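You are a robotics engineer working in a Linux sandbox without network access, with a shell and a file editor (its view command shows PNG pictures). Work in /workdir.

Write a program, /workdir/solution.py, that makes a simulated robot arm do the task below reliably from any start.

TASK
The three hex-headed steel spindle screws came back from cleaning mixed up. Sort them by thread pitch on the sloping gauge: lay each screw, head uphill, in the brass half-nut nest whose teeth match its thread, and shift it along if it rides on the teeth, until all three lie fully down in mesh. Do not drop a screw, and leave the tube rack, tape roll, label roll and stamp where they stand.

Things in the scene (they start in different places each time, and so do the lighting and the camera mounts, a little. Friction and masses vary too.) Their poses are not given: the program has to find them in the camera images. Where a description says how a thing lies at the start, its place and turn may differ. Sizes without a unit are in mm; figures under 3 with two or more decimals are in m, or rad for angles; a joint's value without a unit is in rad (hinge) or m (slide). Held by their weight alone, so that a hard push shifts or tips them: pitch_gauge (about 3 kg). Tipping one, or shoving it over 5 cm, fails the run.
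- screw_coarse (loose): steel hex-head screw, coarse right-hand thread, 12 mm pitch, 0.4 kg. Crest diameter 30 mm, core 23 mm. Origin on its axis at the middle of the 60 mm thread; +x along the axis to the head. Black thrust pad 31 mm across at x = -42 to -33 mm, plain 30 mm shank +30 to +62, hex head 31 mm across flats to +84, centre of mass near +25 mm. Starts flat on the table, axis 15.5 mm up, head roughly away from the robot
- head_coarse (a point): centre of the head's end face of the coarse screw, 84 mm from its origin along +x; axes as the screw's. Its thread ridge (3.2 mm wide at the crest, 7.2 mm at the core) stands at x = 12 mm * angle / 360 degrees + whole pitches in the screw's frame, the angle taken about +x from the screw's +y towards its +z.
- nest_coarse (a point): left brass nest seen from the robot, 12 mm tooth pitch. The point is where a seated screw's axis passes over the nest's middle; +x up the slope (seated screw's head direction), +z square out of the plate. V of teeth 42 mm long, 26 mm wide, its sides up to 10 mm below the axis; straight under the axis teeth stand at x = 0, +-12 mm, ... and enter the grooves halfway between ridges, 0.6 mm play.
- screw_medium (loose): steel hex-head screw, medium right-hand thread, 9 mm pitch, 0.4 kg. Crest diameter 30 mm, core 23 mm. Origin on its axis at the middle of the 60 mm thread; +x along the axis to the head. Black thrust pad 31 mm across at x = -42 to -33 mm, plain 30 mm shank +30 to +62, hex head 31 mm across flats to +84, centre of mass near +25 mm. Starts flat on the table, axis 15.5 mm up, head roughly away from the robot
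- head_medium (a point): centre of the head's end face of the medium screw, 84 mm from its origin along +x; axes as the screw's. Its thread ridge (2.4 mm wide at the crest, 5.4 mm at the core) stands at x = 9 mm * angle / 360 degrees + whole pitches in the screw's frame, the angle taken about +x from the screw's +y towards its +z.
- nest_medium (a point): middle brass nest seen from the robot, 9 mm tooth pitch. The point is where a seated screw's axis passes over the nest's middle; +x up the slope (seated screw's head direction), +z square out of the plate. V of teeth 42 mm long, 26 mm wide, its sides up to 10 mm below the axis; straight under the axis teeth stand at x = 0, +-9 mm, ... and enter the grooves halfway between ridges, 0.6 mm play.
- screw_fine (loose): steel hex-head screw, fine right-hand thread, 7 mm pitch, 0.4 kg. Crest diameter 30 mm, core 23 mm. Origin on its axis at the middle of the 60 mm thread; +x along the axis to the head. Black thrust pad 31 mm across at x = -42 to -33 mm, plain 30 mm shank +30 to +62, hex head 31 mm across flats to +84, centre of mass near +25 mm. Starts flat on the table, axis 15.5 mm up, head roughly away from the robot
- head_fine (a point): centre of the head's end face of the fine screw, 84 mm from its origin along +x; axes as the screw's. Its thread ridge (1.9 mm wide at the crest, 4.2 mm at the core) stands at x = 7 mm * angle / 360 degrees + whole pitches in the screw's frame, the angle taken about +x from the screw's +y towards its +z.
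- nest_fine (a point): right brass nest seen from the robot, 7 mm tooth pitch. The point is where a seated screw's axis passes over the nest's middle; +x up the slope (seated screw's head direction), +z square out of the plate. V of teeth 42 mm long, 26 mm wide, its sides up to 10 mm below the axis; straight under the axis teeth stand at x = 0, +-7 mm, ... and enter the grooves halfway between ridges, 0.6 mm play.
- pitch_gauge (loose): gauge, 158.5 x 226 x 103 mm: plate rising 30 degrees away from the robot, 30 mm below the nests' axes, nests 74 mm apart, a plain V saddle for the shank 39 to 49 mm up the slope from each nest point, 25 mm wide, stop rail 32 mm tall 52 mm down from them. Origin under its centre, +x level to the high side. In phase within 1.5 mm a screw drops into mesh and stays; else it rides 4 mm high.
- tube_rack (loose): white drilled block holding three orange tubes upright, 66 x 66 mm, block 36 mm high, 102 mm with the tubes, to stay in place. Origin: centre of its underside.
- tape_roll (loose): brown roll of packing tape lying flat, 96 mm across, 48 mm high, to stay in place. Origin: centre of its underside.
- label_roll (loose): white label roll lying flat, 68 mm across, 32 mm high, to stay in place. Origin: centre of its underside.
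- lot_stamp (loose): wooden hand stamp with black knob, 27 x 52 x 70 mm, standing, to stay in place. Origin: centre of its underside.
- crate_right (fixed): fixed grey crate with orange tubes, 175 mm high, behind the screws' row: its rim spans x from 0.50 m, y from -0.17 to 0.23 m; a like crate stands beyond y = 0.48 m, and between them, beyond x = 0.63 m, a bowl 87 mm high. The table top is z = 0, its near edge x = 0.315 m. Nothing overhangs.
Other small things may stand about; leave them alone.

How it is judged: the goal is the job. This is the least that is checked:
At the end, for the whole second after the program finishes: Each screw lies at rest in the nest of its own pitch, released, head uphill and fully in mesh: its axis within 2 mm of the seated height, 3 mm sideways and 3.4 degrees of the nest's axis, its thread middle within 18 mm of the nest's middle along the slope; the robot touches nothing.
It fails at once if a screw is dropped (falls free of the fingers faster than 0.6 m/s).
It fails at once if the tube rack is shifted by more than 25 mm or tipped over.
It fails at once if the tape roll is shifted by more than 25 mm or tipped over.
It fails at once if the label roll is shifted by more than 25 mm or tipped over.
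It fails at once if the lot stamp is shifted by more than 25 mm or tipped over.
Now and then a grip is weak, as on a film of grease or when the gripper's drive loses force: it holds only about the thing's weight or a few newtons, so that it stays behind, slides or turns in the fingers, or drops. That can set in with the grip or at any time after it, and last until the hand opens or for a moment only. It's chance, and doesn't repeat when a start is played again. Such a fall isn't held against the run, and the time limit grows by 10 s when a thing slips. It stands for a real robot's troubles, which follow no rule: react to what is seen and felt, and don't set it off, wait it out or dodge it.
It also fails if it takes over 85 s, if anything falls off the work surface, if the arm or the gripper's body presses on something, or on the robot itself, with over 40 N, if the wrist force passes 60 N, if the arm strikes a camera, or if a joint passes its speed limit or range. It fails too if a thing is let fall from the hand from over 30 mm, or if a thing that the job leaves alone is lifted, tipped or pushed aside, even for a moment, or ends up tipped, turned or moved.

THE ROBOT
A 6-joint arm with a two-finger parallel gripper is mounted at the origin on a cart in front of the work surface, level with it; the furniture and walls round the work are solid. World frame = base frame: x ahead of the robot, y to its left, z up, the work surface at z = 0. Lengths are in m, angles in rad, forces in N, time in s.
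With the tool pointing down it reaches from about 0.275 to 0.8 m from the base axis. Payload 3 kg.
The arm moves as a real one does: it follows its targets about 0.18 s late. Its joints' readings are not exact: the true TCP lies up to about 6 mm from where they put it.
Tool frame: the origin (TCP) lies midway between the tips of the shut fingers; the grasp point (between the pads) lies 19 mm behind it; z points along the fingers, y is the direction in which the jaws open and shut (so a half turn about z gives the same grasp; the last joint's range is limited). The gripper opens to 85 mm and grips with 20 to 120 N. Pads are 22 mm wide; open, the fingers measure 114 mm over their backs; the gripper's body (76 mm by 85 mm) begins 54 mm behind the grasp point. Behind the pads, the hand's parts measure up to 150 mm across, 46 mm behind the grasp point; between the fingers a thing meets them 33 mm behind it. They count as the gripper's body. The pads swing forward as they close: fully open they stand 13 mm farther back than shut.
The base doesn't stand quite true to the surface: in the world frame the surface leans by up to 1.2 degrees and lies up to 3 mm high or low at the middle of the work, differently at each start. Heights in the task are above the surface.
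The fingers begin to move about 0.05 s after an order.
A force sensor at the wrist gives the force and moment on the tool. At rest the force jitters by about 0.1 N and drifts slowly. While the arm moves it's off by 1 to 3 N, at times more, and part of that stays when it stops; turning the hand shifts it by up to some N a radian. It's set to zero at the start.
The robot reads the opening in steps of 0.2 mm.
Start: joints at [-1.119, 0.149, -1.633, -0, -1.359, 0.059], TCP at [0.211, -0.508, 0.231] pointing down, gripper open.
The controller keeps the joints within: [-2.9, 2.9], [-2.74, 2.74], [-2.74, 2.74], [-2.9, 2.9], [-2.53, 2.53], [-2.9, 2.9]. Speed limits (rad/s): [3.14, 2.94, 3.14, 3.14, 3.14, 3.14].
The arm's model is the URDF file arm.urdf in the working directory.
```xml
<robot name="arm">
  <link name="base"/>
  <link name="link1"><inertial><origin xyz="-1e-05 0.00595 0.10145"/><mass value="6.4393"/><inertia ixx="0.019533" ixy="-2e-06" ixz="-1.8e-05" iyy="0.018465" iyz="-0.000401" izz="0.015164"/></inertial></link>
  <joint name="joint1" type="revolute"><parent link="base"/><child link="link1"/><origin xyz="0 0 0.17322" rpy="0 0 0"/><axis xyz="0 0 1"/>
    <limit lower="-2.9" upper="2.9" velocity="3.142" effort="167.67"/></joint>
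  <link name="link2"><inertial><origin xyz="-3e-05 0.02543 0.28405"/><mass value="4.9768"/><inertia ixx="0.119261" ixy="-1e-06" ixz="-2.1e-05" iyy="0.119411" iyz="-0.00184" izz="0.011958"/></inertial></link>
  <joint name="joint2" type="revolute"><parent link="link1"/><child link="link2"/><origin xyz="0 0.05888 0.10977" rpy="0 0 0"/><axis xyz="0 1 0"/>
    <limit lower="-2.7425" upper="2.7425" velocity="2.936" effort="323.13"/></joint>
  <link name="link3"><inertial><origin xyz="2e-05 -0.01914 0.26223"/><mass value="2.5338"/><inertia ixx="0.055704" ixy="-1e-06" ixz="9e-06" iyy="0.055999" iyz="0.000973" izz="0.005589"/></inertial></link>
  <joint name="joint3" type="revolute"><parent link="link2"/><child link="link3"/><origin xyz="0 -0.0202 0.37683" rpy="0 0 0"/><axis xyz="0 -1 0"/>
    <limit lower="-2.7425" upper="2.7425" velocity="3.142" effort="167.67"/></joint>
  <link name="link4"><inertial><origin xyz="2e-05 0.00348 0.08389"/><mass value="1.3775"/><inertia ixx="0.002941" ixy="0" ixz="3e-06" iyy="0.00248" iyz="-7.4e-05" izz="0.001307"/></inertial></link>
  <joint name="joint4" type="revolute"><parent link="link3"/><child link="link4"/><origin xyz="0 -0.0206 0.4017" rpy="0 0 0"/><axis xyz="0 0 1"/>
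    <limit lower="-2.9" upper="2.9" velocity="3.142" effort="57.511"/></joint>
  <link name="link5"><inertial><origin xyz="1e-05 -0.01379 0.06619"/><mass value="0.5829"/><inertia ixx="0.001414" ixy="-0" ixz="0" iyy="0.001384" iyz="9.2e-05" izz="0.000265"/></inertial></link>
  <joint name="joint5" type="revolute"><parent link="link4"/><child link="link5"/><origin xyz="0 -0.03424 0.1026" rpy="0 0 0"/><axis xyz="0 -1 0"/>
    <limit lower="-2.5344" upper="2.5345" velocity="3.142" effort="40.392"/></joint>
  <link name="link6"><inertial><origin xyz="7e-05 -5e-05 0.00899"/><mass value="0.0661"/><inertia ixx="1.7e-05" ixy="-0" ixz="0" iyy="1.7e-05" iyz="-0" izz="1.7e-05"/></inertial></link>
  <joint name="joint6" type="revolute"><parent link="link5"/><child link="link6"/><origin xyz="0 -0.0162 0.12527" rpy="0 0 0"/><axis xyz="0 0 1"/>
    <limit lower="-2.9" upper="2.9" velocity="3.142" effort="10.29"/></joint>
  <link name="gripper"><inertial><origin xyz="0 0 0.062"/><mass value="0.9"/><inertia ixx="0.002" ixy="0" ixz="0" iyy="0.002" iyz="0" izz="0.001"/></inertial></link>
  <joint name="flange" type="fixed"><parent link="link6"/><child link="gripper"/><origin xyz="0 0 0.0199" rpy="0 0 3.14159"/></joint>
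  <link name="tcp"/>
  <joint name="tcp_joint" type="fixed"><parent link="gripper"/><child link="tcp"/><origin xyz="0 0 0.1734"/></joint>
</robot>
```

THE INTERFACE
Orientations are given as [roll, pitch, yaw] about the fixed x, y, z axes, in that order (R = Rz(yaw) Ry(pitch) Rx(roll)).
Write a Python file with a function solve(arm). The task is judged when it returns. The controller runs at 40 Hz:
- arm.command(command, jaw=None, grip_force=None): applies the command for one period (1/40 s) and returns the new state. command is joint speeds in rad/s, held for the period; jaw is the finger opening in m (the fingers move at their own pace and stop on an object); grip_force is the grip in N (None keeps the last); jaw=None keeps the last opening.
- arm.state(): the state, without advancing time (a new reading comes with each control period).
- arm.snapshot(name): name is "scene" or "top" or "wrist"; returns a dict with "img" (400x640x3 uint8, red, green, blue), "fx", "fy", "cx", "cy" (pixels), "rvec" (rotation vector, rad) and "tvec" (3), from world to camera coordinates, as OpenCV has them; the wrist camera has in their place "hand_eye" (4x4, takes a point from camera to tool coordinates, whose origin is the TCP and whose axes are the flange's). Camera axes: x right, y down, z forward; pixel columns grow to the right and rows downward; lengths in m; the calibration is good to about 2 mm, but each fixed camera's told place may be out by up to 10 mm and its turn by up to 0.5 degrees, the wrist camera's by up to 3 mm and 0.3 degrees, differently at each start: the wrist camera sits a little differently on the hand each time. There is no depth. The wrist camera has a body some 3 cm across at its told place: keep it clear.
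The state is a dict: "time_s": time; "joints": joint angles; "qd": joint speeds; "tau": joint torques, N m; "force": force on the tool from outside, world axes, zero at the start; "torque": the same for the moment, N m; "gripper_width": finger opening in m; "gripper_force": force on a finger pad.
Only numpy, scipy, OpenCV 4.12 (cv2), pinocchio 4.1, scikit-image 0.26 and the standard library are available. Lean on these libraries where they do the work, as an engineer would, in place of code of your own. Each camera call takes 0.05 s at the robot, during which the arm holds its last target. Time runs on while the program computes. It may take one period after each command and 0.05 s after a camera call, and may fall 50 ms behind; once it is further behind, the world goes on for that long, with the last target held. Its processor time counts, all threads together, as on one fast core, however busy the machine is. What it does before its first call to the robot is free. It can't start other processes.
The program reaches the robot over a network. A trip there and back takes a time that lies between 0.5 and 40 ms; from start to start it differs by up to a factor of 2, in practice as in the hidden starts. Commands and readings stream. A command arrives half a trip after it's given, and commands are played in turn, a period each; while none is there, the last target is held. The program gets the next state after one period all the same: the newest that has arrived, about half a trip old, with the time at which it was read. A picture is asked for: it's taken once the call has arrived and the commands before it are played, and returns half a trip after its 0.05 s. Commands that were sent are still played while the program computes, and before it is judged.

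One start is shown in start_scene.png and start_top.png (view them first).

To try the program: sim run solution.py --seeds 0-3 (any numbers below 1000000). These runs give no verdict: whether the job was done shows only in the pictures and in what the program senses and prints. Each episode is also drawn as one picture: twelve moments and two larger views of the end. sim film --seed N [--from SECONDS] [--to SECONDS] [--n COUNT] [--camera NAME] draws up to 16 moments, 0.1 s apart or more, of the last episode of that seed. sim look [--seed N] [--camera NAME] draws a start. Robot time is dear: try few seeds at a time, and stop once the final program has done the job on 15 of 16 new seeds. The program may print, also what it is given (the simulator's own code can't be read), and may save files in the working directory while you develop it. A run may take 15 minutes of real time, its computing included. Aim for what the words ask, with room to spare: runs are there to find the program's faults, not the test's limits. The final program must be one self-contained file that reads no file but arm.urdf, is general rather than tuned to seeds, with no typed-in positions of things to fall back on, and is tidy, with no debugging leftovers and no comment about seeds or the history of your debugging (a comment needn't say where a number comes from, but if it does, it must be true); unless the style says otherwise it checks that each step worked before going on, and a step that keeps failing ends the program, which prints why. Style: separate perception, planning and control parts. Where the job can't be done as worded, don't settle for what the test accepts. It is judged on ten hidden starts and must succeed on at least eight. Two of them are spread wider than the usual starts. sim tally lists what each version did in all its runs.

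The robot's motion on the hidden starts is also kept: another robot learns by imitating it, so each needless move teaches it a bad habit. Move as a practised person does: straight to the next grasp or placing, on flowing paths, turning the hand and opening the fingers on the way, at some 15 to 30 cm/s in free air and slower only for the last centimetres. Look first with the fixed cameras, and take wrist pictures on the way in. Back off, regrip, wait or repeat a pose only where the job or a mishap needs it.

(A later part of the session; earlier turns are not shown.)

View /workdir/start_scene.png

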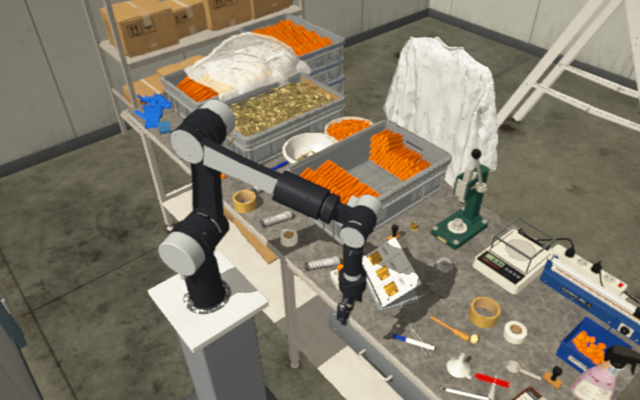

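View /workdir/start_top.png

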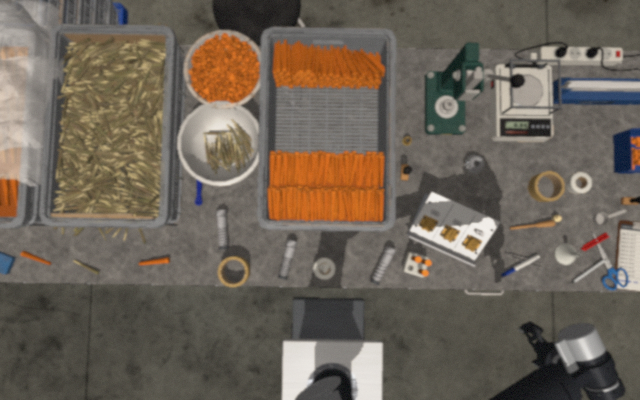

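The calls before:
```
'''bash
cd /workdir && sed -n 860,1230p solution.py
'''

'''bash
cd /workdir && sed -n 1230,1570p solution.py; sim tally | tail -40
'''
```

```text
        return screw.pose @ offset(roll=np.arctan2(-up[1], up[2]))

    def distance(self, points, target):
        """The distance of points from everything but the table and the screw being handled."""
        on_table, inset = points - (0, 0, self.table), np.array([WALL_INSET, WALL_INSET, 0])
        distances = []
        for low, high in CRATES:
            distances.append(box_distance(on_table, low + inset, high - inset))
            distances.append(box_distance(on_table, low + (0, 0, RIM_UNDERSIDE), high))
        for x, y, radius, top in (*self.bystanders, BOWL):
            beside = np.hypot(points[..., 0] - x, points[..., 1] - y) - radius
            above = on_table[..., 2] - top
            distances.append(np.where((beside > 0) & (above > 0), np.hypot(beside, above),
                                      np.maximum(beside, above)))
        local = apply(inverse(self.gauge), points) / MM
        distances.append(box_distance(local, (-62, -113, -110), (98, 113, -30)) * MM)
        distances.append(box_distance(local, (-58, -113, -30), (-52, 113, 2)) * MM)
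        if target.on_gauge and target.held is None:
            beside = apply(inverse(self.gauge), middle(target.pose))[1]
            distances += [box_distance(local - (0, y / MM, 0), (-21, -13, -30), (49, 13, -8)) * MM
                          for y in NEST_Y.values() if abs(y - beside) > 8 * MM]
        for pose in self.others(target):
            local = apply(inverse(pose), points)
            local[..., 0] -= np.clip(local[..., 0], -32 * MM, 74 * MM)
            distances.append(np.linalg.norm(local, axis=-1) - 18 * MM)
        return np.min(distances, axis=0)

    def clearance(self, tools, opening, target, held=None):
        """Per tool pose, the least such distance of the hand, the camera and a held screw."""
        body = np.vstack([hand_points(opening), self.camera])
        radii = np.r_[np.zeros(len(body) - 1), 19 * MM]
        if held is not None:
            axis = apply(held, np.outer(np.linspace(-34, 76, 6) * MM, (1, 0, 0)))
            body, radii = np.vstack([body, axis]), np.r_[radii, np.full(len(axis), 19 * MM)]
        points = body @ tools[:, :3, :3].transpose(0, 2, 1) + tools[:, None, :3, 3]
        return (self.distance(points, target) - radii).min(axis=1)

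    def _crowding(self, room, least_room=LEAST_ROOM):
        """The cost of having no more than this room."""
        return (max(self.ROOM - room, 0) / (2.7 * MM)) ** 2 if room > least_room else np.inf

    def best_grasp(self, screw, least_room=LEAST_ROOM):
        """The most natural grasp that leaves room round the hand, there and on the way in, and
        its cost."""
        resting, best, least = self.resting(screw), None, np.inf
        for first in range(0, len(self.GRASPS), 16):
            batch = [choice for choice in self.GRASPS[first:first + 16] if choice[0] < least]
            for opening in {grasp.opening for _, grasp in batch}:
                group = [choice for choice in batch if choice[1].opening == opening]
                tools = resting @ np.array([grasp.tool for _, grasp in group])
                for (cost, grasp), tool, room in zip(group, tools,
                                                     self.clearance(tools, opening, screw)):
                    if cost + self._crowding(room, least_room) >= least:
                        continue
                    way = np.array([resting @ grasp.way_in(back * MM) for back in (25, 50, 80)])
                    room = min(room, self.clearance(way, opening, screw).min())
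                    cost += self._crowding(room, least_room)
                    if cost < least:
                        cost += self.kinematics.strain(tool, way[-1])
                    if cost < least:
                        best, least = grasp, cost
        return best, least

    def grasp(self, screw, least_room=LEAST_ROOM):
        grasp, _ = self.best_grasp(screw, least_room)
        if grasp is None:
            raise Failure("there is no room for the hand round a screw")
        return grasp

    def order(self):
        """The screws from right to left, but awkward ones last, when their neighbours are gone."""
        return sorted(self.screws,
                      key=lambda screw: (max(self.best_grasp(screw)[1], 9), screw.pose[1, 3]))

    def way_out(self, screw, tool, rise, opening):
        """The waypoint that takes the hand, with the screw or without, out of where the screw
        lies: straight up unless a slant leaves more room."""
        slant = -(tool @ offset(pitch=14 * DEG))[:3, 2]
        ways = [self.resting(screw)[:3, 2], -tool[:3, 2], UP, slant]
        lifts = [np.array([moved(tool, way * rise * k / 4) for k in (1, 2, 3, 4)]) for way in ways]
        lift = max(lifts, key=lambda lift: min(
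            self.clearance(lift, opening, screw, screw.held).min(), self.ROOM))
        return [Waypoint(lift[-1], 0.22, 0.05)]

    def free_spot(self, screw, near):
        """A pose on the table, close to the pose `near`, where a held screw can be laid and
        then taken up well."""
        regrasp = Grasp(35 * MM, 12 * DEG, 0, 8 * MM, 46 * MM)
        spots = [offset(x, y, self.table + AXIS_HEIGHT, yaw=yaw * DEG)
                 for x in np.arange(0.365, 0.52, 0.02) for y in np.arange(-0.22, 0.43, 0.02)
                 for yaw in (0, -25, 25)]
        detours = np.array([apart(spot, near) for spot in spots]) / (30 * MM)
        best, least = None, np.inf
        for batch in np.array_split(np.argsort(detours), 25):
            if detours[batch[0]] > least:
                break
            poses = np.array([spots[i] for i in batch])
            tools = poses @ offset(roll=screw.level()) @ inverse(screw.held)
            rooms = np.minimum(self.clearance(tools, regrasp.opening, screw, screw.held),
                               self.clearance(poses @ regrasp.tool, regrasp.opening, screw))
            for pose, tool, room, detour in zip(poses, tools, rooms, detours[batch]):
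                cost = detour + self._crowding(room - 4 * MM)
                if cost < least and self.kinematics.strain(tool, moved(tool, 0.07 * UP)) < 2:
                    best, least = pose, cost
        if best is None:
            raise Failure("there is no free spot to lay a screw down")
        return best

    def seated(self, screw, roll):
        """The pose in which a held screw lies in mesh in its nest, the hand rolled by `roll`."""
        lie = offset(roll=screw.level(roll))
        return self.nest(screw.pitch) @ offset(x=-screw.out_of_phase(lie)) @ lie

    def above(self, tool, height):
        """A pose on the way down to a nest: plumb at first, and square to the plate at last."""
        square = min(height, 25 * MM)
        return moved(tool, square * self.gauge[:3, 2] + (height - square) * UP)

    def seating_roll(self, screw):
        """The least roll of the hand that leaves room at the nest and keeps the wrist bent."""
        best, least = None, np.inf
        for roll in np.array([0, -4, 4, -8, 8, -12, 12, -17, 17]) * DEG:
            cost = (roll / (6 * DEG)) ** 2
            if cost > least:
                break
            tool = self.seated(screw, roll) @ inverse(screw.held)
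            way = np.array([self.above(tool, height) for height in (0, 0.03, 0.06, 0.09)])
            room = self.clearance(way, RELEASE_OPENING, screw).min()
            cost += self._crowding(room) + self.kinematics.strain(tool, way[-1])
            if cost < least:
                best, least = roll, cost
        return best

    def _detours(self, a, b):
        """(cost, points to pass) for ways between two points in path coordinates, cheapest first.
        They lead round the crate's front with the hand near upright, which keeps the wrist bent."""
        (crate_x, crate_right, _), (_, crate_left, _) = CRATES[0]
        options = {(): 0.0} if np.linalg.norm((b - a)[:3]) < 0.12 else {}
        right, left = sorted((a, b), key=lambda end: end[1])
        for front, side, height in itertools.product(crate_x - np.array([0.075, 0.1, 0.13]),
                                                     (0, 0.04), np.arange(0.09, 0.25, 0.03)):
            corners = np.array([crate_right - 0.02 - side, crate_left + 0.05 + side])
            shares = np.clip((corners - right[1]) / (left[1] - right[1] + 1e-9), 0.2, 0.8)
            vias = upright(right + shares[:, None] * (left - right))
            if right[0] > front and right[1] < crate_right < left[1]:
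                vias[0, 1] = corners[0]
            if left[0] > front and left[1] > crate_left > right[1]:
                vias[1, 1] = corners[1]
            before_crate = (vias[:, 1] >= corners[0]) & (vias[:, 1] <= corners[1])
            vias[before_crate, 0] = np.minimum(vias[before_crate, 0], front)
            vias[:, 2] = np.maximum(vias[:, 2], self.table + height)
            if abs(vias[1, 1] - vias[0, 1]) < 0.1:
                vias = vias.mean(0, keepdims=True)
            vias = vias if right is a else vias[::-1]
            length = np.linalg.norm(np.diff(np.vstack([a, vias, b]), axis=0), axis=1).sum()
            options.setdefault(tuple(vias.ravel()), length + 0.3 * height + 0.2 * (crate_x - front))
        return [(options[vias], np.reshape(vias, (-1, 6)))
                for vias in sorted(options, key=options.get)]

    def route(self, start, departure, arrival, opening, target):
        """A short way from the departure's waypoints to the arrival's that keeps clear, if
        possible even with a held screw hanging down from the fingers."""
        best, least = None, np.inf
        for cost, vias in self._detours(coordinates(departure[-1].pose if departure else start),
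                                        coordinates(arrival[0].pose)):
            if cost > least:
                break
            waypoints = departure + [Waypoint(poses_at(via[None])[0], rounding=0.15)
                                     for via in vias] + arrival
            stations, poses, _ = smooth_path(start, waypoints, 25 * MM)
            from_ends = np.minimum(stations, stations[-1] - stations)
            wanted = np.interp(from_ends, (0, 0.04, 0.08, 0.16), (-0.03, 0, 0.008, 0.024))
            room = self.clearance(poses, opening, target, target.held)
            if np.any(room < np.minimum(wanted - 5 * MM, 3 * MM)):
                continue
            cost += 12 * max(np.max(wanted - room), 0)
            if target.held is not None:
                tips = poses[:, :3, 3] - 45 * MM * poses[:, :3, 0] - (0, 0, 45 * MM)
                cost += 4 * np.max(19 * MM - self.distance(tips, target)[from_ends > 0.12], initial=0)
            if cost < least:
                best, least = waypoints, cost
        if best is None:
            raise Failure("there is no clear way for the hand")
        return best


# ======================================================================================
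# Control
# ======================================================================================

PERIOD = 1 / 40
ARM_LAG = 0.18               # s by which the arm follows its targets
EXPOSURE_LEAD = 0.05         # s from taking a picture to the reading that comes with it
FIRM_GRIP = 60               # N
HARD_GRIP = 100              # N, far from the screw's centre of mass
BUMP_FORCE = 14              # N of change in the wrist force that stops a move
TOUCH_FORCE = 3.5            # N by which a support must relieve the wrist
LOWERING_SPEED = (1 * MM, 5 * MM, 14 * MM), (0.008, 0.018, 0.04)   # heights, and m/s at them


class Slip(Failure):
    """The screw is not in the fingers."""


class Robot:
    """Streams joint targets, and watches the wrist force and the grip while it does."""

    def __init__(self, arm, kinematics):
        self.arm, self.kinematics = arm, kinematics
        self.history = deque([arm.state()], maxlen=12)
        self.target = np.array(self.state["joints"], float)
        self.targets = deque([(self.state["time_s"], self.target)], maxlen=12)
        self.velocity = np.zeros(6)
        self.opening, self.grip_force, self.holding = None, FIRM_GRIP, False
        self.least_width, self.least_force = 0.0, 0.0    # of a sound grip
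        self.trajectory, self.clock = None, 0.0
        shot, opening = arm.snapshot("wrist"), self.state["gripper_width"]
        self.wrist_error = misplacement(View(shot, np.eye(4), opening), pad_edges(opening),
                                        [3 * MM] * 3)
        self.camera = np.asarray(shot["hand_eye"])[:3, 3] - self.wrist_error
        self.top_error = None

    @property
    def state(self):
        return self.history[-1]

    @property
    def tool(self):
        """Where the tool is."""
        return self.kinematics.forward(np.array(self.state["joints"], float))

    @property
    def aim(self):
        """Where the tool has been told to be."""
        return self.kinematics.forward(self.target)

    def force(self, readings=2):
        return np.mean([state["force"] for state in list(self.history)[-readings:]], axis=0)

    def sag(self):
        """How far load and friction keep the tool from where it should be by now."""
        times, targets = zip(*self.targets)
        due = [np.interp(self.state["time_s"] - ARM_LAG, times, joint) for joint in zip(*targets)]
        return self.tool[:3, 3] - self.kinematics.forward(np.array(due))[:3, 3]

    def _record(self, state):
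        if state["time_s"] > self.state["time_s"]:
            self.history.append(state)
            self.targets.append((state["time_s"], self.target))

    def tick(self, joints=None):
        """One control period towards the given joint angles, or at rest."""
        wanted = np.zeros(6) if joints is None else (joints - self.target) / PERIOD
        self.velocity = wanted / max(1, np.abs(wanted).max() / (1.2 * JOINT_SPEED))
        self.target = self.target + self.velocity * PERIOD
        self._record(self.arm.command(self.velocity, self.opening, self.grip_force))
        if self.holding:
            self._watch_grip()

    def _watch_grip(self):
        if self.state["gripper_width"] < self.least_width:
            self.holding = False
            raise Slip("the screw slipped out of the fingers")
        if max(self.history[i]["gripper_force"] for i in (-2, -1)) < self.least_force:
            self.least_force = 0.0
            raise Failure("the grip went weak")

    def step_to(self, pose):
        self.tick(self.kinematics.inverse(pose, self.target))

    def plan(self, waypoints):
        """Start on a new path, running on smoothly from the present motion."""
        aim = self.aim
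        ahead = self.kinematics.forward(self.target + self.velocity * 0.1)
        speed = np.linalg.norm(ahead[:3, 3] - aim[:3, 3]) / 0.1
        if 0.02 < speed < 5 * np.linalg.norm(waypoints[0].pose[:3, 3] - aim[:3, 3]):
            waypoints = [Waypoint(ahead, max(speed, waypoints[0].speed), 0.05)] + waypoints
        self.trajectory = Trajectory(self.kinematics, self.target, speed, waypoints)
        self.clock = 0.0

    def run(self, leave=0.0, bump=BUMP_FORCE):
        """Follow the path until only `leave` metres of it are left, or else to a halt."""
        path, usual = self.trajectory, self.force(3)
        while self.clock < path.duration and path.length - path.progress(self.clock) >= leave:
            self.clock = min(self.clock + PERIOD, path.duration)
            self.tick(path.joints(path.progress(self.clock)))
            self._watch_force(usual, bump)

    def arrive(self, bump=BUMP_FORCE):
        """Follow the path to its end and let the arm catch up."""
        usual = self.force(3)
        self.run(bump=bump)
        for _ in range(12):
            self.tick()
            self._watch_force(usual, bump)
            if np.linalg.norm(self.tool[:3, 3] - self.aim[:3, 3]) < 2 * MM:
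                break

    def _watch_force(self, usual, limit):
        force = self.force(1)
        if np.linalg.norm(force - usual) > limit and force @ force > usual @ usual:
            before = np.array(self.history[-min(5, len(self.history))]["joints"], float)
            for _ in range(8):
                self.tick(before)
            raise Failure("the hand met something on its way")

    def brake(self):
        while np.abs(self.velocity).max() > 0.05:
            self.tick(self.target + self.velocity * 0.7 * PERIOD)

    def top_picture(self):
        shot = self.arm.snapshot("top")
        if self.top_error is None:
            self.top_error = misplacement(View(shot), CRATE_EDGES, (10 * MM, 10 * MM, 0.1 * MM))
        return View(shot, misplacement=self.top_error)

    def picture(self):
        """A wrist picture, with the pose that the moving hand had when it was taken."""
        shot = self.arm.snapshot("wrist")
        self._record(self.arm.state())
        joints = CubicHermiteSpline(*([state[key] for state in self.history]
                                      for key in ("time_s", "joints", "qd")))
        tool = self.kinematics.forward(joints(self.state["time_s"] - EXPOSURE_LEAD))
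        return View(shot, tool, self.state["gripper_width"], self.wrist_error)

    def _close(self, force):
        """Close the fingers until they stop; returns the width at which they do."""
        self.opening, self.grip_force = 0.0, force
        for _ in range(30):
            self.tick()
            widths = [state["gripper_width"] for state in list(self.history)[-4:]]
            if np.ptp(widths) < 0.7 * MM and widths[-1] < SCREW_WIDTH + 7 * MM:
                break
        return widths[-1]

    def grip(self, force):
        """Grip the screw between the fingers; once more if the grip comes out weak."""
        opening, self.least_force = self.opening, 0.6 * force
        width = self._close(force)
        if self.state["gripper_force"] < self.least_force:
            self.release(opening)
            width = self._close(force)
        if abs(width - SCREW_WIDTH) > 7 * MM:
            raise Slip("the fingers did not close on the screw")
        self.least_width, self.holding = min(width, SCREW_WIDTH - 2 * MM) - 3 * MM, True

    def release(self, opening):
        self.holding, self.opening = False, opening
        for _ in range(40):
            self.tick()
            if self.state["gripper_width"] > opening - 7 * MM:
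                return
        raise Failure("the fingers do not open")

    def lower(self, goal, up, touch=TOUCH_FORCE):
        """Lower the tool against the direction `up` to the pose `goal`, and a little beyond if
        need be, until its load is supported. Returns how far above the goal it came to rest."""
        def height(pose):
            return up @ (pose[:3, 3] - goal[:3, 3])

        level, unloaded, sag = height(self.aim), self.force(4) @ up, 0.0
        start, along = coordinates(moved(self.aim, -up * level)), np.cross(up, goal[:3, 1])
        for ticks in itertools.count(1):
            if self.force(1) @ up - unloaded > touch:
                break
            if level < -18 * MM:
                raise Failure("the screw found no support")
            level -= np.interp(level, *LOWERING_SPEED) * PERIOD
            sag += 0.15 * (np.clip(self.sag() @ along, -0.7 * MM, 0.7 * MM) - sag)
            line = start + min(ticks / 6, 1) * (coordinates(goal) - start)
            self.step_to(moved(poses_at(line[None])[0], up * level - along * sag))
```

```text
            self.step_to(moved(poses_at(line[None])[0], up * level - along * sag))
        rest = height(self.tool)
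        resting = moved(self.aim, up * (rest - 0.5 * MM - level))
        for _ in range(3):
            self.step_to(resting)
        return rest


# ======================================================================================
# The job
# ======================================================================================

ATTEMPTS = 5                 # per screw
RIDING_HEIGHT = 3.8 * MM     # a touch this far above the seat is taken for the teeth's tops
TABLE_DOUBT = 4 * MM         # by which the table may lie higher than where it was measured
SHIFT_STEP = 2.3 * MM        # less than the 3 mm within which a screw drops into mesh


class Job:
    def __init__(self, arm):
        kinematics = Kinematics()
        self.robot = Robot(arm, kinematics)
        survey = Survey(self.robot.top_picture())
        gauge = survey.gauge()
        bystanders = survey.bystanders(gauge)
        found = survey.screws(gauge, bystanders, 91 * DEG)
        screws = [Screw(pose) for pose in itertools.islice(found, 3)]
        if len(screws) < 3:
            raise Failure("the top camera does not show three screws")
        self.space = Workspace(kinematics, self.robot.camera, gauge, bystanders, screws)
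        self.departure = []      # where the hand has to pass to get clear of where it is
        self.false_leads = []    # poses at which the wrist camera found no screw

    def run(self):
        for screw in self.space.order():
            self.sort(screw)
        self.robot.arrive()

    def sort(self, screw):
        """Get one screw into mesh in its nest, starting afresh after a mishap."""
        for _ in range(ATTEMPTS):
            try:
                if self.robot.holding:
                    self.lay_aside(screw, after_mishap=True)
                if screw.lost:
                    self.find(screw)
                self.transfer(screw)
                print(f"{self.robot.state['time_s']:.1f} s: the screw of {screw.pitch / MM:.0f} mm "
                      "pitch lies in mesh.")
                return
            except Failure as failure:
                reason = failure
                print(f"{self.robot.state['time_s']:.1f} s: {reason}.")
                self.take_stock(screw)
        raise Failure(f"{ATTEMPTS} tries with one screw failed, the last because {reason}")

    def transfer(self, screw):
        roll = self.pick(screw)
        if roll is None:
            self.lay_aside(screw)
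            roll = self.pick(screw)
        if roll is None:
            raise Failure("the hand found no grip with which to seat the screw")
        from_the_gauge = screw.on_gauge
        self.carry(screw, roll)
        self.seat(screw, roll, by_feel=from_the_gauge)
        self.inspect(screw)

    def travel(self, screw, arrival, opening=SCREW_WIDTH):
        """Set out on a clear way to the given waypoints, lifting a gripped screw first."""
        space, start = self.space, self.robot.aim
        if self.robot.holding:
            rise = 75 * MM - np.linalg.norm(middle(start @ screw.held) - middle(screw.pose))
            self.departure = space.way_out(screw, start, rise, opening) if rise > 15 * MM else []
        self.robot.plan(space.route(start, self.departure, arrival, opening, screw))
        self.departure = []

    # ---- Picking

    def pick(self, screw):
        """Go to the screw, measuring it twice on the way in, and grip it. Returns the roll of
        the hand with which to seat it, or None if this grip is not fit for that."""
        robot, space = self.robot, self.space

        def way_in(*stages):
            return [Waypoint(space.resting(screw) @ grasp.way_in(back), speed, rounding)
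                    for back, speed, rounding in stages]

        grasp = space.grasp(screw, least_room=-8 * MM)
        robot.opening = grasp.opening
        self.travel(screw, way_in((0.14, FREE_SPEED, 0.06), (0, 0.17, 0)), grasp.opening)
        robot.run(leave=0.105)
        far = self.measure(screw, robot.picture(), first=True)

        grasp = space.grasp(screw)
        robot.opening = grasp.opening
        self.travel(screw, way_in((0.075, 0.15, 0.02), (0, 0.13, 0)), grasp.opening)
        robot.run(leave=0.058)
        near = self.measure(screw, robot.picture(), first=False)
        if not screw.on_gauge:
            self.read_thread(screw, far, near)

        robot.plan(way_in((0.03, 0.12, 0.015), (0.008, 0.07, 0.004), (0, 0.035, 0)))
        robot.arrive(bump=8)
        held = inverse(robot.tool) @ screw.pose
        robot.grip(FIRM_GRIP if grasp.on_shank else HARD_GRIP)
        screw.held = held
        if not grasp.on_shank or screw.ridge is None:
            return None
        return space.seating_roll(screw)

    def measure(self, screw, view, first):
        """Update a lying screw's pose from a wrist picture; returns the waves of its thread."""
        space = self.space
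        if screw.on_gauge:
            pose, matched = locate_screw(view, [screw.pose], UNLIKE, ON_THE_GAUGE, 16 * first)
        elif first:
            guesses = [screw.pose @ offset(z=z * MM, yaw=yaw * DEG)
                       for yaw in range(-9, 10, 3) for z in (-6, 6)]
            pose, matched = locate_screw(view, guesses, BLUER, FROM_THE_TOP, 40,
                                         space.others(screw))
        else:
            pose, matched = locate_screw(view, [screw.pose], BLUER, SEEN_BEFORE)
        if matched < (0.55 if screw.on_gauge else 0.7):
            if first and screw.pitch is None:
                self.false_leads.append(screw.pose)
            screw.lost = True
            raise Failure("the wrist camera did not find the screw")
        if screw.pitch is None:
            space.register(screw, pose)
        screw.pose = pose
        return thread_waves(view, pose)

    def read_thread(self, screw, far, near):
        """Take the pitch from the waves of both pictures, and the phase from the nearer one. It
        is one of six, depending on the flat that the head lies on."""
        if screw.pitch is None:
            sizes = {pitch: abs(far[pitch]) + 2 * abs(near[pitch]) for pitch in NEST_Y}
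            _, second, pitch = sorted(sizes, key=sizes.get)
            taken = any(other.pitch == pitch for other in self.space.screws)
            if taken or sizes[second] > 0.6 * sizes[pitch]:
                raise Failure("the thread could not be read")
            screw.pitch = pitch
        screw.ridge = screw.pitch / 6 * round(np.angle(near[screw.pitch]) / (np.pi / 3))

    # ---- Placing

    def check_hold(self, screw, view):
        """Update how the screw sits in the fingers."""
        held = locate_held(view, screw.held)
        if held is None:
            raise Failure("the screw has turned in the fingers")
        screw.held = held

    def sight(self, screw):
        """Measure the held screw and the gauge in one picture."""
        space, view = self.space, self.robot.picture()
        self.check_hold(screw, view)
        screws = space.on_gauge(but=screw) + [view.tool @ screw.held]
        space.gauge = locate_gauge(view, space.gauge, screws, rough=not space.gauge_measured)
        space.gauge_measured = True

    def above_nest(self, screw, roll, height, shift=0.0):
        """The tool's pose for a screw that is `height` above its seat and `shift` uphill of it."""
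        tool = self.space.seated(screw, roll) @ inverse(screw.held)
        return self.space.above(moved(tool, shift * self.space.gauge[:3, 0]), height)

    def carry(self, screw, roll):
        """Take the screw to just above its nest. The grip is checked after lifting, and the
        screw is sighted against the gauge twice on the way down."""
        robot = self.robot

        def descent(*stages):
            return [Waypoint(self.above_nest(screw, roll, height), speed, rounding)
                    for height, speed, rounding in stages]

        if apart(screw.pose, self.space.seated(screw, roll)) < 20 * MM:
            self.hover(screw, roll)
            return
        self.travel(screw, descent((0.09, FREE_SPEED, 0.05), (0.025, 0.14, 0.02), (0.008, 0.1, 0)))
        if not screw.on_gauge:
            robot.run(leave=robot.trajectory.length - 0.065)
            self.check_hold(screw, robot.picture())
        robot.run(leave=0.07)
        self.sight(screw)
        # From here on the nest is the nearest support, even for a weak grip.
        screw.pose, screw.on_gauge, robot.least_force = self.space.seated(screw, roll), True, 0.0
        robot.plan(descent((0.045, 0.13, 0.01), (0.025, 0.1, 0.008), (0.005, 0.05, 0)))
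        robot.run(leave=0.009)
        self.sight(screw)

    def hover(self, screw, roll, shift=0.0):
        """Lift the screw off the teeth, and sight it again."""
        robot, up = self.robot, self.space.gauge[:3, 2]
        robot.plan([Waypoint(moved(robot.aim, up * 10 * MM), 0.06, 0.005),
                    Waypoint(self.above_nest(screw, roll, 16 * MM, shift), 0.06)])
        robot.arrive()
        self.sight(screw)

    def touch_down(self, screw, roll, shift):
        """Lower the screw into its nest; returns how far above the seat it comes to rest."""
        up = self.space.gauge[:3, 2]
        astray = coordinates(self.robot.aim) - coordinates(self.above_nest(screw, roll, 0, shift))
        if max(np.linalg.norm(np.cross(up, astray[:3])), np.linalg.norm(astray[3:])) > 4.5 * MM:
            self.hover(screw, roll, shift)
        height = self.robot.lower(self.above_nest(screw, roll, 0, shift), up)
        return height

    def seat(self, screw, roll, by_feel):
        """Lower the screw in phase with the teeth. While it rides on them, sight it again and
        then shift it along. `by_feel` goes on until it lies lower in one place than in another.
        If it slips out this low, it falls into the nest."""
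        def touch(shift):
            if heights:
                self.hover(screw, roll, shift)
            screw.pose = self.space.seated(screw, roll) @ offset(x=shift)
            heights.append(self.touch_down(screw, roll, shift))

        steps = round(screw.pitch / 2 / SHIFT_STEP)
        shifts = sorted(np.arange(-steps, steps + 1) * SHIFT_STEP, key=abs)
        shifts, low_enough = (shifts, -np.inf) if by_feel else ([0.0] + shifts, RIDING_HEIGHT)
        heights = []
        with contextlib.suppress(Slip):
            for shift in shifts:
                touch(shift)
                if heights[-1] < low_enough or np.ptp(heights) > 2.5 * MM:
                    break
            if heights[-1] > min(heights):
                touch(shifts[np.argmin(heights)])
        self.let_go(screw)

    def let_go(self, screw):
        self.robot.release(RELEASE_OPENING)
        screw.held = None
        self.departure = self.space.way_out(screw, self.robot.aim, 0.105, RELEASE_OPENING)

    def inspect(self, screw):
        """Check that the screw lies in mesh, in a picture taken on the way out."""
        robot, space = self.robot, self.space
        robot.plan(self.departure)
        robot.run(leave=0.02)
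        view, lie = robot.picture(), inverse(space.gauge) @ screw.pose
        space.gauge = locate_gauge(view, space.gauge, space.on_gauge(but=None))
        pose, matched = locate_screw(view, [space.gauge @ lie], UNLIKE, ON_THE_GAUGE, 24)
        if matched < 0.5:
            screw.lost = True
            raise Failure("the screw did not stay where it was laid")
        screw.pose = pose
        if not lies_in_mesh(view, space.nest(screw.pitch), screw):
            raise Failure("the screw was not in mesh when the hand let go")

    def lay_aside(self, screw, after_mishap=False):
        """Lay a held screw on the table, to take a better grip on it. After a mishap it may
        hang tip down; it then lands on its tip and is pressed level."""
        robot, space = self.robot, self.space
        here = robot.aim @ screw.held
        if after_mishap:
            robot.least_force = 0.0
        if after_mishap and not screw.on_gauge and apart(here, screw.pose) < 60 * MM:
            spot, tool = screw.pose, screw.pose @ inverse(screw.held)
            robot.plan([Waypoint(moved(tool, 8 * MM * UP), 0.08)])
        else:
            spot = moved(space.free_spot(screw, here), TABLE_DOUBT * UP)
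            tool = spot @ offset(roll=screw.level()) @ inverse(screw.held)
            above = moved(tool, 70 * MM * UP - 22 * MM * spot[:3, 0])
            self.travel(screw, [Waypoint(above, FREE_SPEED, 0.04),
                                Waypoint(moved(tool, 8 * MM * UP), 0.09)])
            robot.run(leave=0.06)
        screw.pose, screw.on_gauge = spot, False
        robot.run(leave=0.008, bump=2 * BUMP_FORCE)
        rest = robot.lower(tool, UP, 2 * TOUCH_FORCE if after_mishap else TOUCH_FORCE)
        screw.pose = moved(spot, rest * UP)
        self.let_go(screw)

    # ---- After a mishap

    def take_stock(self, screw):
        """Stop, note what became of the screw, and note the way out of where the hand is."""
        robot = self.robot
        with contextlib.suppress(Failure):
            robot.brake()
        if robot.holding:
            return
        robot.opening = RELEASE_OPENING
        robot.brake()
        if screw.held is not None:
            fallen, screw.held = robot.tool @ screw.held, None
            if apart(fallen, screw.pose) > 40 * MM:
                screw.pose, screw.lost = fallen, True
        rise = self.space.table + 0.12 - robot.aim[2, 3]
        self.departure = [Waypoint(robot.aim @ offset(z=-rise), 0.2, 0.04)] if rise > 0.01 else []

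    def find(self, screw):
        """Look for a screw that is not where it was thought to be."""
        near_gauge = not Survey.off_gauge(middle(screw.pose), self.space.gauge)
        searches = [self.find_on_table, self.find_on_gauge]
        for search in searches[::-1] if near_gauge else searches:
            pose = search(screw)
            if pose is not None:
                screw.pose, screw.ridge, screw.lost = pose, None, False
                screw.on_gauge = search == self.find_on_gauge
                return
        raise Failure("a screw is nowhere to be seen")

    def go_look(self, screw, pose):
        self.travel(screw, [Waypoint(pose)], RELEASE_OPENING)
        self.robot.arrive()

    def find_on_table(self, screw):
        """Draw the arm back out of the top camera's way and look with that."""
        space = self.space
        azimuth = np.arctan2(*self.robot.aim[1::-1, 3])
        self.go_look(screw, offset(yaw=azimuth) @ offset(0.3, 0, 0.2, pitch=-10 * DEG) @ HAND_DOWN)
        for pose in Survey(self.robot.top_picture()).screws(space.gauge, space.bystanders, np.pi):
            pose = moved(pose, space.arm_error)
            if not any(overlap(pose, known) for known in space.others(screw) + self.false_leads):
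                return pose
        return None

    def find_on_gauge(self, screw):
        space = self.space
        self.go_look(screw, space.gauge @ offset(-0.045, 0, 0.11, pitch=-5 * DEG) @ HAND_DOWN)
        view, others = self.robot.picture(), space.on_gauge(but=screw)
        space.gauge, space.gauge_measured = locate_gauge(view, space.gauge, others, True), True
        guesses = [space.gauge @ offset(0.02, y * MM, z * MM, yaw=yaw * DEG) @ offset(x=-0.02)
                   for y in range(-111, 112, 37) for z in (-10, 2) for yaw in range(-48, 49, 6)]
        pose, matched = locate_screw(view, guesses, UNLIKE, FALLEN, 36, others)
        return pose if matched > 0.65 else None


def solve(arm):
    try:
        Job(arm).run()
    except Failure as failure:
        print(f"Stopped: {failure}.")
versions 1-7: 10 runs
version 8, dev/probe3.py: 1 runs, on seeds 3; peak wrist force 61 N, highest fall 0 mm, largest shift of a thing to be left alone 0 mm
version 9, dev/probe3.py: 1 runs, on seeds 3; peak wrist force 1 N, highest fall 0 mm, largest shift of a thing to be left alone 0 mm
version 10, dev/build.py: 1 runs, on seeds 3; peak wrist force 20 N, highest fall 0 mm, largest shift of a thing to be left alone 0 mm
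version 11, dev/build.py: 1 runs, on seeds 3; peak wrist force 12 N, highest fall 0 mm, largest shift of a thing to be left alone 0 mm
version 12, dev/build.py: 4 runs, on seeds 1-2,5,12; peak wrist force 39 N, highest fall 0 mm, largest shift of a thing to be left alone 0 mm
version 13, dev/build.py: 2 runs, on seeds 2,5; peak wrist force 16 N, highest fall 0 mm, largest shift of a thing to be left alone 0 mm
version 14, dev/build.py: 1 runs, on seeds 12; peak wrist force 12 N, highest fall 1 mm, largest shift of a thing to be left alone 0 mm
version 15, dev/build.py: 1 runs, on seeds 34; peak wrist force 31 N, highest fall 3 mm, largest shift of a thing to be left alone 0 mm
version 16, dev/build.py: 1 runs, on seeds 12; peak wrist force 37 N, highest fall 1 mm, largest shift of a thing to be left alone 0 mm
version 17, dev/build.py: 1 runs, on seeds 34; peak wrist force 14 N, highest fall 4 mm, largest shift of a thing to be left alone 0 mm
version 18, dev/build.py: 1 runs, on seeds 14; peak wrist force 25 N, highest fall 0 mm, largest shift of a thing to be left alone 0 mm
version 19, dev/build.py: 4 runs, on seeds 0,10,21,31; peak wrist force 12 N, highest fall 0 mm, largest shift of a thing to be left alone 0 mm
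The program as it stands hasn't run.
```

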